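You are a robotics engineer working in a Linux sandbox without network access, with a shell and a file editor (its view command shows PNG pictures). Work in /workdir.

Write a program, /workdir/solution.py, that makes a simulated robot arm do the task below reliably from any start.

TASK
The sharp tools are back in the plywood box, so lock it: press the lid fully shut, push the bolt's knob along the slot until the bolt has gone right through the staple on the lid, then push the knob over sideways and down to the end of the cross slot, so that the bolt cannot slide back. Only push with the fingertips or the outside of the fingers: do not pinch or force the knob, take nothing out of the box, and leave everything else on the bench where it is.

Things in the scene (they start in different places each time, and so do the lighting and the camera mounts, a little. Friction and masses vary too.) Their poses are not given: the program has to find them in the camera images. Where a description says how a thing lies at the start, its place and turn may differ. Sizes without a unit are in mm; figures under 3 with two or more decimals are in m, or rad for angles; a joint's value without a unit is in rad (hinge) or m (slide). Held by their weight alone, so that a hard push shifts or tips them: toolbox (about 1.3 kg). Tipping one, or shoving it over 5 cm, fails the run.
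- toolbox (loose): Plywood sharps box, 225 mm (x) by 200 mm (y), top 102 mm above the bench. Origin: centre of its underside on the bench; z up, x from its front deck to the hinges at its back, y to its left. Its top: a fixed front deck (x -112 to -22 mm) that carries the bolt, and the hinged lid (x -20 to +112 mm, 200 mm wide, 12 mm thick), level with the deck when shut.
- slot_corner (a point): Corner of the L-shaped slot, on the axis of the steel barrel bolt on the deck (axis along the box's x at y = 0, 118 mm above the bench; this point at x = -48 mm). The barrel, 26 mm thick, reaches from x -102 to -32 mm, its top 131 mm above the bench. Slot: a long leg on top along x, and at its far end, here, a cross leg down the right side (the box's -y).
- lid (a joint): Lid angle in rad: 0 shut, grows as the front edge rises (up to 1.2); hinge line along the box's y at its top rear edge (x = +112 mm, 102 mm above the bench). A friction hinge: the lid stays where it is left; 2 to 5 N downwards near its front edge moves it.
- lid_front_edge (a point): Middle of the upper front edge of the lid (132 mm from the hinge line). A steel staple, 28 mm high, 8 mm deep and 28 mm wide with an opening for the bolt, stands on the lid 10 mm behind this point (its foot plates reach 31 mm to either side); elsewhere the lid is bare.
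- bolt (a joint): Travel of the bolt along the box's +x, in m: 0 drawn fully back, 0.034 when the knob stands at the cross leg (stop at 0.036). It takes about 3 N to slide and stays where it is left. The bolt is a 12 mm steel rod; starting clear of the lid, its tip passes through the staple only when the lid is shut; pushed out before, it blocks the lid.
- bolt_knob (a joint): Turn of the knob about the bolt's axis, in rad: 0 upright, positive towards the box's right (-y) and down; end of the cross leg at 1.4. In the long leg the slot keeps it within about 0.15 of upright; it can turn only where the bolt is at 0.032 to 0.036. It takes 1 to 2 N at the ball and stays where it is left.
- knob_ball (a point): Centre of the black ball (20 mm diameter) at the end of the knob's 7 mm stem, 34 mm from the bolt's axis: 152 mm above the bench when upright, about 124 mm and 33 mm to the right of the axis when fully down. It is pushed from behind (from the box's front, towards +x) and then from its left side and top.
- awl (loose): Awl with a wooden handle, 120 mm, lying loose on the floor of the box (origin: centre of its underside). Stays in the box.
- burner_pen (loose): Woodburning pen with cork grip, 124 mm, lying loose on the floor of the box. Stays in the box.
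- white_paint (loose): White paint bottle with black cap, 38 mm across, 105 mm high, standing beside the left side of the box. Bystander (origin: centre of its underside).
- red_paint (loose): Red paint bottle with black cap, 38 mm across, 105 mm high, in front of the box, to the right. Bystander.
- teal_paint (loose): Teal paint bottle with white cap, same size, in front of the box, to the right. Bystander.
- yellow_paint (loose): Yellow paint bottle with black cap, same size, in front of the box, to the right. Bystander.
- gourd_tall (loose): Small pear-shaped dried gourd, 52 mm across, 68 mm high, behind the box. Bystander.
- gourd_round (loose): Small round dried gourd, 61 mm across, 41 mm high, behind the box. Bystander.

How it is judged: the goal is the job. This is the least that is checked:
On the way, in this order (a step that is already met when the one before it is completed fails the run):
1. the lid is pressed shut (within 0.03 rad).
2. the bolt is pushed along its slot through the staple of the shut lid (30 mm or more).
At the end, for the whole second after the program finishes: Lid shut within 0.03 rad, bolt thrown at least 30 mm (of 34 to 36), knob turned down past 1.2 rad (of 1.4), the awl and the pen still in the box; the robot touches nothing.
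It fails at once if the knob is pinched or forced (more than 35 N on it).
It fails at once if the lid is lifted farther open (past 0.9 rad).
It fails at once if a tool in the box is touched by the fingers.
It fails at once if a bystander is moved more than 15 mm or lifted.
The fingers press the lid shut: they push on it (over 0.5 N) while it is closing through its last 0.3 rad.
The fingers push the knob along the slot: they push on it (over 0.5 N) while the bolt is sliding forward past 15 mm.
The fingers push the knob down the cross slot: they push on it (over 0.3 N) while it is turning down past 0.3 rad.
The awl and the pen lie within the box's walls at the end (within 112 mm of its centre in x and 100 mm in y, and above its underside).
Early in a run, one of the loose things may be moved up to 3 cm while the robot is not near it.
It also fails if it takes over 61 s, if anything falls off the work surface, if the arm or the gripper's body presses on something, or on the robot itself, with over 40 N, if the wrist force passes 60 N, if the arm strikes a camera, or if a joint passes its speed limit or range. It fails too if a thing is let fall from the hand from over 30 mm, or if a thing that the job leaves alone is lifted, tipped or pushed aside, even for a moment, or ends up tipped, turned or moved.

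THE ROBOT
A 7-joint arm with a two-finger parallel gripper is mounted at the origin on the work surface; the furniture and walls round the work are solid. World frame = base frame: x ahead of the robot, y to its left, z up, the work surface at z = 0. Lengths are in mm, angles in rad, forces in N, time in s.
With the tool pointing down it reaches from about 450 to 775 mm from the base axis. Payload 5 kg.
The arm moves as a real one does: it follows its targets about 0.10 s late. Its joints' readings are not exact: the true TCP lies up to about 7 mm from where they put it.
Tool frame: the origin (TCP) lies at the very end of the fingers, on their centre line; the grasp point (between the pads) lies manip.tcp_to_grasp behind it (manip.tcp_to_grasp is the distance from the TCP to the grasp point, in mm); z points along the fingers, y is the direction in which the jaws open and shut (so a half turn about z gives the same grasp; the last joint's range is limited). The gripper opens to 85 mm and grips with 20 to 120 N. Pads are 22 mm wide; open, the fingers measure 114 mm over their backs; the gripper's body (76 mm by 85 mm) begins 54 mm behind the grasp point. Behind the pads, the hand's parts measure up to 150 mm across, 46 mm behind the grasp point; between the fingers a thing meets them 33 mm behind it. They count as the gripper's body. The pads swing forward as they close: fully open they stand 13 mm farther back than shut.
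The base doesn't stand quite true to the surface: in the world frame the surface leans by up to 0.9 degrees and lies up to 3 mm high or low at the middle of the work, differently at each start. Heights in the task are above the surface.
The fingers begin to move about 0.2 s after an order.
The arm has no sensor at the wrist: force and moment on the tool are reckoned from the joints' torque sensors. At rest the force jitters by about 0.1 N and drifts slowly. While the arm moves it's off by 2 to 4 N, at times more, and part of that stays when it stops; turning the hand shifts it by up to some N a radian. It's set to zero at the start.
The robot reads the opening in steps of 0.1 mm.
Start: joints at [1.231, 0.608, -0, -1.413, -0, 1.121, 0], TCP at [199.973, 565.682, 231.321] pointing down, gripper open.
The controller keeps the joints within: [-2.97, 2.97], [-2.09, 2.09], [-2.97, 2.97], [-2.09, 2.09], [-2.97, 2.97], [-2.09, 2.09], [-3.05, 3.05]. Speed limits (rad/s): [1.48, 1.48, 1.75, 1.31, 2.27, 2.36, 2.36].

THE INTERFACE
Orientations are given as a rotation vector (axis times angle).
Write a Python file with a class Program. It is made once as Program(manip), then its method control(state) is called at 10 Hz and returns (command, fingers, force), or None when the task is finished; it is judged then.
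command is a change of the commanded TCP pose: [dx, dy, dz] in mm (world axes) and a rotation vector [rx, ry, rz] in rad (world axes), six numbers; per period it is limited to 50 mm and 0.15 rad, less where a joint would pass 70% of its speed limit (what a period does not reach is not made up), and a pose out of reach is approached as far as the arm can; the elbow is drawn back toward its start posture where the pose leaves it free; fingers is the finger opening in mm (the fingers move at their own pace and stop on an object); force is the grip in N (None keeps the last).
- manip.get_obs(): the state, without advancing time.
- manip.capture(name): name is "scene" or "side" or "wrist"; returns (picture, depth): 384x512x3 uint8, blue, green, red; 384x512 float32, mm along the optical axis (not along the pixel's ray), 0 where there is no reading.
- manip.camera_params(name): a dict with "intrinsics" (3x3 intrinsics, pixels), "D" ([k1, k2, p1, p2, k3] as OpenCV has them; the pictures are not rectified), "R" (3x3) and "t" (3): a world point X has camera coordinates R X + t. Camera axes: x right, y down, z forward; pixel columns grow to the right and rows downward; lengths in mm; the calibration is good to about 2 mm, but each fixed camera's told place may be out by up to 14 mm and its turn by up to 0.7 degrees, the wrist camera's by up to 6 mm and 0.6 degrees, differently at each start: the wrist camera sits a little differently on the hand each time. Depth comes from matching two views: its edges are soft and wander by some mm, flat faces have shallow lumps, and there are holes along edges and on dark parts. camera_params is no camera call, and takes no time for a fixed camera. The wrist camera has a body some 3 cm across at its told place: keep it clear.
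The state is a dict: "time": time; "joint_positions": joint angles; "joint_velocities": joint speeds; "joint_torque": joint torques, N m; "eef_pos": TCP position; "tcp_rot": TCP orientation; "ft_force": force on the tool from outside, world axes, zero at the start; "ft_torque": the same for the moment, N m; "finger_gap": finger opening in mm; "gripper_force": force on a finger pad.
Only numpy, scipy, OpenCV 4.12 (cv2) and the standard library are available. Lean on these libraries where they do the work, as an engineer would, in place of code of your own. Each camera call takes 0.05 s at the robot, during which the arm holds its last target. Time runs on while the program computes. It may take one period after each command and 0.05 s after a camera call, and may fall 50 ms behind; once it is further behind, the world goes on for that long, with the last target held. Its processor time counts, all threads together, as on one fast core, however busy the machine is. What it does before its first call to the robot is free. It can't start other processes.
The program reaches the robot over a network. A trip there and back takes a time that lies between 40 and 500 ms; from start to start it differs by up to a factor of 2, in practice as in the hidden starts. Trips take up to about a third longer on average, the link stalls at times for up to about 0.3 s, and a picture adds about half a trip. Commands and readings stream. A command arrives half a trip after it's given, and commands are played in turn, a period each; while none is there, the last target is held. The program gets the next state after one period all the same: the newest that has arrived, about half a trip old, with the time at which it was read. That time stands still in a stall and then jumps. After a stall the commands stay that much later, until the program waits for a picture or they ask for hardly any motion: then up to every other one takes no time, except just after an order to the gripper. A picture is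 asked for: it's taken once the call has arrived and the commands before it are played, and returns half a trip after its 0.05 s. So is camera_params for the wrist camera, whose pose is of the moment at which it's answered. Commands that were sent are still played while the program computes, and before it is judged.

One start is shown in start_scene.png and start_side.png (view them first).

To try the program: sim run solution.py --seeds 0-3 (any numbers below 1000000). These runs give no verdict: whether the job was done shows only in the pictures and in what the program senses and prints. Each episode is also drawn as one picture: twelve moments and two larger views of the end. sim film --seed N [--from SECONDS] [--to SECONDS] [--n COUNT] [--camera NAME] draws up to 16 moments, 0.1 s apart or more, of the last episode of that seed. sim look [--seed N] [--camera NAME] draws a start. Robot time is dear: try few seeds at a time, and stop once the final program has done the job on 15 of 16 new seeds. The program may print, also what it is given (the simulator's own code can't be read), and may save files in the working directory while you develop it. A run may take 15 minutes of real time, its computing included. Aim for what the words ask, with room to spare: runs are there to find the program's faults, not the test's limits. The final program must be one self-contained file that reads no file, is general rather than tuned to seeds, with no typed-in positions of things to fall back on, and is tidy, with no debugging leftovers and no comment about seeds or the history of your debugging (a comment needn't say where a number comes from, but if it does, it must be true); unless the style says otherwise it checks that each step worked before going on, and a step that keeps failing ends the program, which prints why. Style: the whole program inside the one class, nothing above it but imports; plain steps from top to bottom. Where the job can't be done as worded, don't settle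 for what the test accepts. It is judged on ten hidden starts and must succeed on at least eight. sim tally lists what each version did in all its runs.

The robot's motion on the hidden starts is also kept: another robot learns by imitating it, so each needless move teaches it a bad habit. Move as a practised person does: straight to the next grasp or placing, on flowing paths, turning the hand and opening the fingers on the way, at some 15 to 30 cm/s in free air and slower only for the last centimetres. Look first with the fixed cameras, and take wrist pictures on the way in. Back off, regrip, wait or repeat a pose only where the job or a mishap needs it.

View /workdir/start_scene.png

View /workdir/start_side.png

```bash
cd /workdir; ls -la; sim --help; nproc; python3 -c "import cv2,scipy,numpy;print(cv2.__version__,scipy.__version__,numpy.__version__)"; python3 -c "import matplotlib"
```

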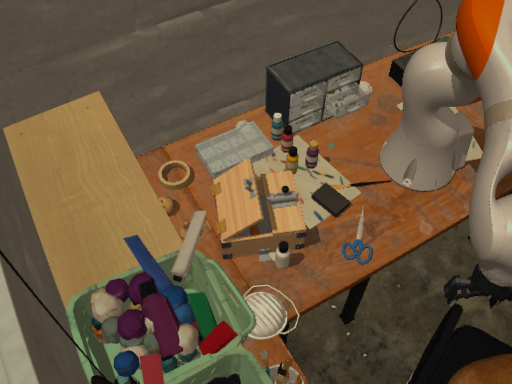

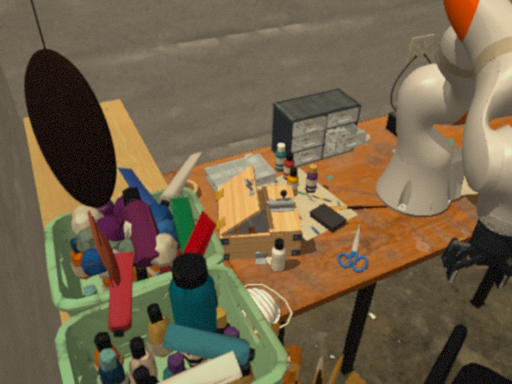

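```text
total 604
drwxr-xr-x  3 agent agent   4096 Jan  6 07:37 .
drwxr-xr-x 23 root  root    4096 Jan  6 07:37 ..
drwxr-xr-x  2 agent agent   4096 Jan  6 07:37 pics
-rw-r--r--  1 agent agent 267918 Jan  1  1970 start_scene.png
-rw-r--r--  1 agent agent 334849 Jan  1  1970 start_side.png
usage: sim [-h] {run,look,film,tally} ...

positional arguments:
  {run,look,film,tally}

options:
  -h, --help            show this help message and exit
4
4.12.0 1.16.1 2.3.5
Traceback (most recent call last):
  File "<string>", line 1, in <module>
    import matplotlib
ModuleNotFoundError: No module named 'matplotlib'
```

```bash
cd /workdir; sim run --help; sim look --help; sim film --help; sim tally --help; ls pics
cat > cap.py <<'E'
import numpy as np, pickle, time
class Program:
    def __init__(s, m):
        s.m=m
    def control(s, st):
        d={'st':st}
        for n in ('scene','side','wrist'):
            d[n]=s.m.capture(n)+(s.m.camera_params(n),)
            print(n,d[n][2], s.m.get_obs()['time'])
        print(st, s.m.tcp_to_grasp, [a for a in dir(s.m) if a[0]!='_'])
        pickle.dump(d,open('data/c_%d.pkl'%(time.time()*1000),'wb'))
        return None
E
mkdir -p data; sim run cap.py --seeds 0-5; ls data pics
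```

```text
usage: sim run [-h] [--seeds SEEDS] [--film] program

positional arguments:
  program

options:
  -h, --help     show this help message and exit
  --seeds SEEDS
  --film
usage: sim look [-h] [--seed SEED] [--camera CAMERA]

options:
  -h, --help       show this help message and exit
  --seed SEED
  --camera CAMERA
usage: sim film [-h] [--seed SEED] [--from START] [--to STOP] [--n N]
                [--camera CAMERA]

options:
  -h, --help       show this help message and exit
  --seed SEED
  --from START
  --to STOP
  --n N
  --camera CAMERA
usage: sim tally [-h] [program]

positional arguments:
  program

options:
  -h, --help  show this help message and exit
seed 0: ran (1.72 s)
  peaks (forces smoothed over 0.04 s; joint_speed as a share of its limit): {'wrist_N': 0.03, 'joint_speed': 0.0}
  printed:
    scene {'intrinsics': array([[509.06149361,   0.        , 258.90936636],
           [  0.        , 509.06149361, 182.20664653],
           [  0.        ,   0.        ,   1.        ]]), 'D': array([-0.15886147,  0.        ,  0.        ,  0.        ,  0.        ]), 'R': array([[-0.94880625,  0.31583859, -0.00356053],
           [ 0.25322486,  0.75387471, -0.6062591 ],
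           [-0.18879583, -0.57612404, -0.79525922]]), 't': array([ 463.58926621,  -70.11465603, 1602.53422078])} 0.1
    side {'intrinsics': array([[452.38204034,   0.        , 257.28222298],
           [  0.        , 452.38204034, 191.7152301 ],
           [  0.        ,   0.        ,   1.        ]]), 'D': array([-0.01776904,  0.        ,  0.        ,  0.        ,  0.        ]), 'R': array([[-9.71780957e-01,  2.35883323e-01, -9.10546002e-04],
           [ 1.48952259e-01,  6.10644156e-01, -7.77770493e-01],
           [-1.82907069e-01, -7.55958182e-01, -6.28547716e-01]]), 't': array([ 497.43836446,    4.45014577, 1523.30935014])} 0.225
    wrist {'intrinsics': array([[401.7621795 ,   0.        , 259.61910115],
           [  0.        , 401.7621795 , 192.23009355],
           [  0.        ,   0.        ,   1.        ]]), 'D': array([-0.09535597,  0.        ,  0.        ,  0.        ,  0.        ]), 'R': array([[ 9.42304046e-01, -3.34757767e-01,  5.67859064e-04],
           [-3.22421237e-01, -9.07119269e-01,  2.70516502e-01],
           [-9.00423845e-02, -2.55091884e-01, -9.62715170e-01]]), 't': array([ -8.39318178, 543.26484734, 540.77426221])} 0.4083
    {'time': 0.0, 'joint_positions': array([ 1.23099108e+00,  6.07795080e-01,  1.73386186e-05, -1.41319619e+00,
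            8.21773748e-08,  1.12057583e+00,  1.71723807e-05]), 'joint_velocities': array([-9.59897268e-04, -2.36012064e-04, -4.24830683e-04,  5.20977203e-05,
            1.56312249e-04,  1.19374748e-03,  6.85081972e-05]), 'joint_torque': array([-2.08916763e-01, -5.84520926e+01, -7.10491019e-01,  2.38096369e+01,
           -6.71838446e-01,  2.22215616e-02,  1.49884662e-02]), 'eef_pos': array([199.97190509, 565.69245635, 231.32541737]), 'tcp_rot': array([-2.56505495e+00, -1.81382294e+00, -2.37160783e-05]), 'ft_force': array([0., 0., 0.]), 'ft_torque': array([-0.00367131, -0.00237474, -0.00552223]), 'gripper_force': 0.0, 'finger_gap': 85.412} 18.700000000000003 ['Unreachable', 'camera_params', 'capture', 'get_obs', 'tcp_to_grasp']
seed 1: ran (1.75 s)
  peaks (forces smoothed over 0.04 s; joint_speed as a share of its limit): {'wrist_N': 0.03, 'joint_speed': 0.0}
  printed:
    scene {'intrinsics': array([[509.06149361,   0.        , 258.90936636],
           [  0.        , 509.06149361, 182.20664653],
           [  0.        ,   0.        ,   1.        ]]), 'D': array([-0.15886147,  0.        ,  0.        ,  0.        ,  0.        ]), 'R': array([[-0.9638505 ,  0.2662406 ,  0.0104003 ],
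           [ 0.20614597,  0.76988763, -0.60396761],
           [-0.16880776, -0.5799905 , -0.796941  ]]), 't': array([ 523.81258574,  -93.18298347, 1602.45755759])} 0.1
    side {'intrinsics': array([[452.38204034,   0.        , 257.28222298],
           [  0.        , 452.38204034, 191.7152301 ],
           [  0.        ,   0.        ,   1.        ]]), 'D': array([-0.01776904,  0.        ,  0.        ,  0.        ,  0.        ]), 'R': array([[-0.96765218,  0.25216133,  0.00799549],
           [ 0.15184358,  0.60741335, -0.77973877],
           [-0.20147653, -0.75330186, -0.62605392]]), 't': array([ 494.28714256,    2.21759727, 1553.75047933])} 0.2417
    wrist {'intrinsics': array([[401.7621795 ,   0.        , 259.61910115],
           [  0.        , 401.7621795 , 192.23009355],
           [  0.        ,   0.        ,   1.        ]]), 'D': array([-0.09535597,  0.        ,  0.        ,  0.        ,  0.        ]), 'R': array([[ 9.42303996e-01, -3.34757907e-01,  5.67773364e-04],
           [-3.22421361e-01, -9.07119260e-01,  2.70516386e-01],
           [-9.00424610e-02, -2.55091734e-01, -9.62715203e-01]]), 't': array([ -8.39160098, 543.26420672, 540.7775972 ])} 0.425
    {'time': 0.0, 'joint_positions': array([ 1.23100191e+00,  6.07805123e-01,  1.99896721e-06, -1.41320714e+00,
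            2.94948442e-06,  1.12060516e+00, -4.49287212e-06]), 'joint_velocities': array([-0.0007373 , -0.00014954,  0.00068659,  0.00070634,  0.00052199,
            0.00061979,  0.00013942]), 'joint_torque': array([-6.94337099e-01, -5.79880211e+01, -9.24269138e-01,  2.40103546e+01,
           -6.81874014e-01, -7.13545729e-03,  1.46971299e-02]), 'eef_pos': array([199.96815057, 565.67760071, 231.31544818]), 'tcp_rot': array([ 2.56504758e+00,  1.81385361e+00, -3.52174958e-05]), 'ft_force': array([0., 0., 0.]), 'ft_torque': array([ 0.0054494 , -0.01246797,  0.00368878]), 'gripper_force': 0.0, 'finger_gap': 85.412} 18.700000000000003 ['Unreachable', 'camera_params', 'capture', 'get_obs', 'tcp_to_grasp']
seed 2: ran (1.83 s)
  peaks (forces smoothed over 0.04 s; joint_speed as a share of its limit): {'wrist_N': 0.03, 'joint_speed': 0.0}
  printed:
    scene {'intrinsics': array([[509.06149361,   0.        , 258.90936636],
           [  0.        , 509.06149361, 182.20664653],
           [  0.        ,   0.        ,   1.        ]]), 'D': array([-0.15886147,  0.        ,  0.        ,  0.        ,  0.        ]), 'R': array([[-0.96296996,  0.26953438,  0.00632997],
           [ 0.21339777,  0.77633846, -0.59309358],
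           [-0.16477331, -0.5697805 , -0.80510865]]), 't': array([ 489.20010093,  -75.39426058, 1591.22023979])} 0.2083
    side {'intrinsics': array([[452.38204034,   0.        , 257.28222298],
           [  0.        , 452.38204034, 191.7152301 ],
           [  0.        ,   0.        ,   1.        ]]), 'D': array([-0.01776904,  0.        ,  0.        ,  0.        ,  0.        ]), 'R': array([[-0.96867228,  0.247398  , -0.02163894],
           [ 0.17641376,  0.62416593, -0.76111437],
           [-0.17479188, -0.7410878 , -0.64825664]]), 't': array([ 524.67298878,  -36.14014462, 1539.11111057])} 0.3417
    wrist {'intrinsics': array([[401.7621795 ,   0.        , 259.61910115],
           [  0.        , 401.7621795 , 192.23009355],
           [  0.        ,   0.        ,   1.        ]]), 'D': array([-0.09535597,  0.        ,  0.        ,  0.        ,  0.        ]), 'R': array([[ 9.42304023e-01, -3.34757833e-01,  5.67858485e-04],
           [-3.22421315e-01, -9.07119290e-01,  2.70516338e-01],
           [-9.00423476e-02, -2.55091723e-01, -9.62715217e-01]]), 't': array([ -8.38371601, 543.25996464, 540.77741564])} 0.5167
    {'time': 0.0, 'joint_positions': array([ 1.23101681e+00,  6.07805697e-01,  9.11102395e-06, -1.41319718e+00,
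           -8.78973895e-06,  1.12061392e+00,  2.78065877e-06]), 'joint_velocities': array([ 3.30276736e-04,  1.78659779e-05,  5.13850906e-04, -1.14900115e-03,
            2.86161542e-04,  6.65779975e-05,  1.12215212e-05]), 'joint_torque': array([-9.02557305e-02, -5.85519592e+01, -6.72344584e-01,  2.37676118e+01,
           -6.61325343e-01,  3.12845810e-02, -2.59386491e-03]), 'eef_pos': array([199.95958361, 565.68277123, 231.31869086]), 'tcp_rot': array([ 2.56502669e+00,  1.81387457e+00, -2.85094367e-05]), 'ft_force': array([0., 0., 0.]), 'ft_torque': array([ 0.00137241,  0.00715996, -0.00389958]), 'gripper_force': 0.0, 'finger_gap': 85.412} 18.700000000000003 ['Unreachable', 'camera_params', 'capture', 'get_obs', 'tcp_to_grasp']
seed 3: ran (1.69 s)
  peaks (forces smoothed over 0.04 s; joint_speed as a share of its limit): {'wrist_N': 0.04, 'joint_speed': 0.0}
  printed:
    scene {'intrinsics': array([[509.06149361,   0.        , 258.90936636],
           [  0.        , 509.06149361, 182.20664653],
           [  0.        ,   0.        ,   1.        ]]), 'D': array([-0.15886147,  0.        ,  0.        ,  0.        ,  0.        ]), 'R': array([[-0.96331862,  0.26833457, -0.00371302],
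           [ 0.21620386,  0.76782491, -0.60307611],
           [-0.15897522, -0.58175722, -0.79767501]]), 't': array([ 494.39290364,  -72.89439987, 1600.27099674])} 0.1
    side {'intrinsics': array([[452.38204034,   0.        , 257.28222298],
           [  0.        , 452.38204034, 191.7152301 ],
           [  0.        ,   0.        ,   1.        ]]), 'D': array([-0.01776904,  0.        ,  0.        ,  0.        ,  0.        ]), 'R': array([[-0.97766024,  0.21017444,  0.00267669],
           [ 0.13309849,  0.62888478, -0.76602136],
           [-0.16268144, -0.74855236, -0.64280955]]), 't': array([ 508.13024256,   -7.11086239, 1526.64754594])} 0.2167
    wrist {'intrinsics': array([[401.7621795 ,   0.        , 259.61910115],
           [  0.        , 401.7621795 , 192.23009355],
           [  0.        ,   0.        ,   1.        ]]), 'D': array([-0.09535597,  0.        ,  0.        ,  0.        ,  0.        ]), 'R': array([[ 9.42303965e-01, -3.34757994e-01,  5.67753338e-04],
           [-3.22421419e-01, -9.07119175e-01,  2.70516601e-01],
           [-9.00425748e-02, -2.55091922e-01, -9.62715143e-01]]), 't': array([ -8.3899897 , 543.26316403, 540.77647818])} 0.375
    {'time': 0.0, 'joint_positions': array([ 1.23100612e+00,  6.07803568e-01, -1.93503380e-06, -1.41319853e+00,
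            1.77723658e-05,  1.12059926e+00,  6.26141730e-06]), 'joint_velocities': array([ 1.04010345e-04,  2.71957405e-04, -1.13127969e-04, -3.82681722e-04,
            1.74091993e-05, -9.25890715e-04, -2.99867715e-05]), 'joint_torque': array([ 7.17908620e-01, -5.84845921e+01, -2.83800138e-01,  2.37747770e+01,
           -6.27980492e-01,  3.66272209e-02,  1.80983599e-02]), 'eef_pos': array([199.96611499, 565.68473017, 231.31948185]), 'tcp_rot': array([-2.56506561e+00, -1.81383515e+00,  2.46801229e-05]), 'ft_force': array([0., 0., 0.]), 'ft_torque': array([-0.00362681, -0.00504192, -0.00770997]), 'gripper_force': 0.0, 'finger_gap': 85.412} 18.700000000000003 ['Unreachable', 'camera_params', 'capture', 'get_obs', 'tcp_to_grasp']
seed 4: ran (1.84 s)
  peaks (forces smoothed over 0.04 s; joint_speed as a share of its limit): {'wrist_N': 0.03, 'joint_speed': 0.0}
  printed:
    scene {'intrinsics': array([[509.06149361,   0.        , 258.90936636],
           [  0.        , 509.06149361, 182.20664653],
           [  0.        ,   0.        ,   1.        ]]), 'D': array([-0.15886147,  0.        ,  0.        ,  0.        ,  0.        ]), 'R': array([[-0.96519676,  0.26096885,  0.01704323],
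           [ 0.19586887,  0.76452957, -0.61410905],
           [-0.17329339, -0.58939783, -0.78903714]]), 't': array([ 505.58005362,  -53.51356883, 1632.70490216])} 0.125
    side {'intrinsics': array([[452.38204034,   0.        , 257.28222298],
           [  0.        , 452.38204034, 191.7152301 ],
           [  0.        ,   0.        ,   1.        ]]), 'D': array([-0.01776904,  0.        ,  0.        ,  0.        ,  0.        ]), 'R': array([[-0.98012365,  0.19521757,  0.0353232 ],
           [ 0.09464117,  0.61658368, -0.7815802 ],
           [-0.17435789, -0.76270222, -0.62280387]]), 't': array([ 522.38994139,   43.33625036, 1538.54668429])} 0.2667
    wrist {'intrinsics': array([[401.7621795 ,   0.        , 259.61910115],
           [  0.        , 401.7621795 , 192.23009355],
           [  0.        ,   0.        ,   1.        ]]), 'D': array([-0.09535597,  0.        ,  0.        ,  0.        ,  0.        ]), 'R': array([[ 9.42304024e-01, -3.34757830e-01,  5.67756524e-04],
           [-3.22421262e-01, -9.07119229e-01,  2.70516605e-01],
           [-9.00425289e-02, -2.55091942e-01, -9.62715142e-01]]), 't': array([ -8.39383382, 543.26525113, 540.77851884])} 0.5
    {'time': 0.0, 'joint_positions': array([ 1.23100455e+00,  6.07805655e-01,  6.20705057e-06, -1.41318961e+00,
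            5.25858597e-06,  1.12059861e+00, -1.76391980e-05]), 'joint_velocities': array([-2.68005744e-04, -4.35069253e-04, -5.38682052e-04, -1.83443391e-04,
            3.68716076e-04, -1.10231174e-03, -5.68732530e-06]), 'joint_torque': array([-4.55577065e-01, -5.80009008e+01, -8.34346318e-01,  2.40014401e+01,
           -6.90118420e-01,  7.84672539e-03, -6.54484280e-03]), 'eef_pos': array([199.96721838, 565.68874307, 231.3214423 ]), 'tcp_rot': array([-2.56503524e+00, -1.81387998e+00,  9.07386400e-06]), 'ft_force': array([0., 0., 0.]), 'ft_torque': array([ 0.01432064, -0.01028568,  0.01537873]), 'gripper_force': 0.0, 'finger_gap': 85.412} 18.700000000000003 ['Unreachable', 'camera_params', 'capture', 'get_obs', 'tcp_to_grasp']
seed 5: ran (1.87 s)
  peaks (forces smoothed over 0.04 s; joint_speed as a share of its limit): {'wrist_N': 0.03, 'joint_speed': 0.0}
  printed:
    scene {'intrinsics': array([[509.06149361,   0.        , 258.90936636],
           [  0.        , 509.06149361, 182.20664653],
           [  0.        ,   0.        ,   1.        ]]), 'D': array([-0.15886147,  0.        ,  0.        ,  0.        ,  0.        ]), 'R': array([[-0.96605089,  0.25833768, -0.00270517],
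           [ 0.20553818,  0.76217962, -0.61386993],
           [-0.1565239 , -0.59358561, -0.78940255]]), 't': array([ 526.70099801,  -55.28370931, 1601.78870606])} 0.1
    side {'intrinsics': array([[452.38204034,   0.        , 257.28222298],
           [  0.        , 452.38204034, 191.7152301 ],
           [  0.        ,   0.        ,   1.        ]]), 'D': array([-0.01776904,  0.        ,  0.        ,  0.        ,  0.        ]), 'R': array([[-0.96223677,  0.27192168, -0.01260938],
           [ 0.1860664 ,  0.62320068, -0.7596053 ],
           [-0.19869497, -0.73326633, -0.6502621 ]]), 't': array([ 490.98385822,  -40.05839264, 1539.29075681])} 0.375
    wrist {'intrinsics': array([[401.7621795 ,   0.        , 259.61910115],
           [  0.        , 401.7621795 , 192.23009355],
           [  0.        ,   0.        ,   1.        ]]), 'D': array([-0.09535597,  0.        ,  0.        ,  0.        ,  0.        ]), 'R': array([[ 9.42304019e-01, -3.34757843e-01,  5.67710298e-04],
           [-3.22421271e-01, -9.07119252e-01,  2.70516518e-01],
           [-9.00425450e-02, -2.55091844e-01, -9.62715166e-01]]), 't': array([ -8.38430543, 543.26017926, 540.77546921])} 0.5417
    {'time': 0.0, 'joint_positions': array([ 1.23100692e+00,  6.07794014e-01,  3.26537777e-06, -1.41321520e+00,
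            7.42260795e-06,  1.12058491e+00, -2.10142655e-05]), 'joint_velocities': array([-0.00035798, -0.00036249, -0.00013773, -0.00032102,  0.00039387,
           -0.0018033 , -0.00048883]), 'joint_torque': array([-2.86710630e-01, -5.86156492e+01, -7.55710448e-01,  2.37249867e+01,
           -6.80564445e-01,  3.11295268e-02,  2.16164235e-02]), 'eef_pos': array([199.96472866, 565.68271333, 231.31921201]), 'tcp_rot': array([-2.56503301e+00, -1.81388299e+00,  9.63282037e-06]), 'ft_force': array([0., 0., 0.]), 'ft_torque': array([-0.00121026,  0.00323948,  0.00519292]), 'gripper_force': 0.0, 'finger_gap': 85.412} 18.700000000000003 ['Unreachable', 'camera_params', 'capture', 'get_obs', 'tcp_to_grasp']
6 run
data:
c_1799221049641.pkl
c_1799221049741.pkl
c_1799221050004.pkl
c_1799221050050.pkl
c_1799221059318.pkl
c_1799221059665.pkl

pics:
```

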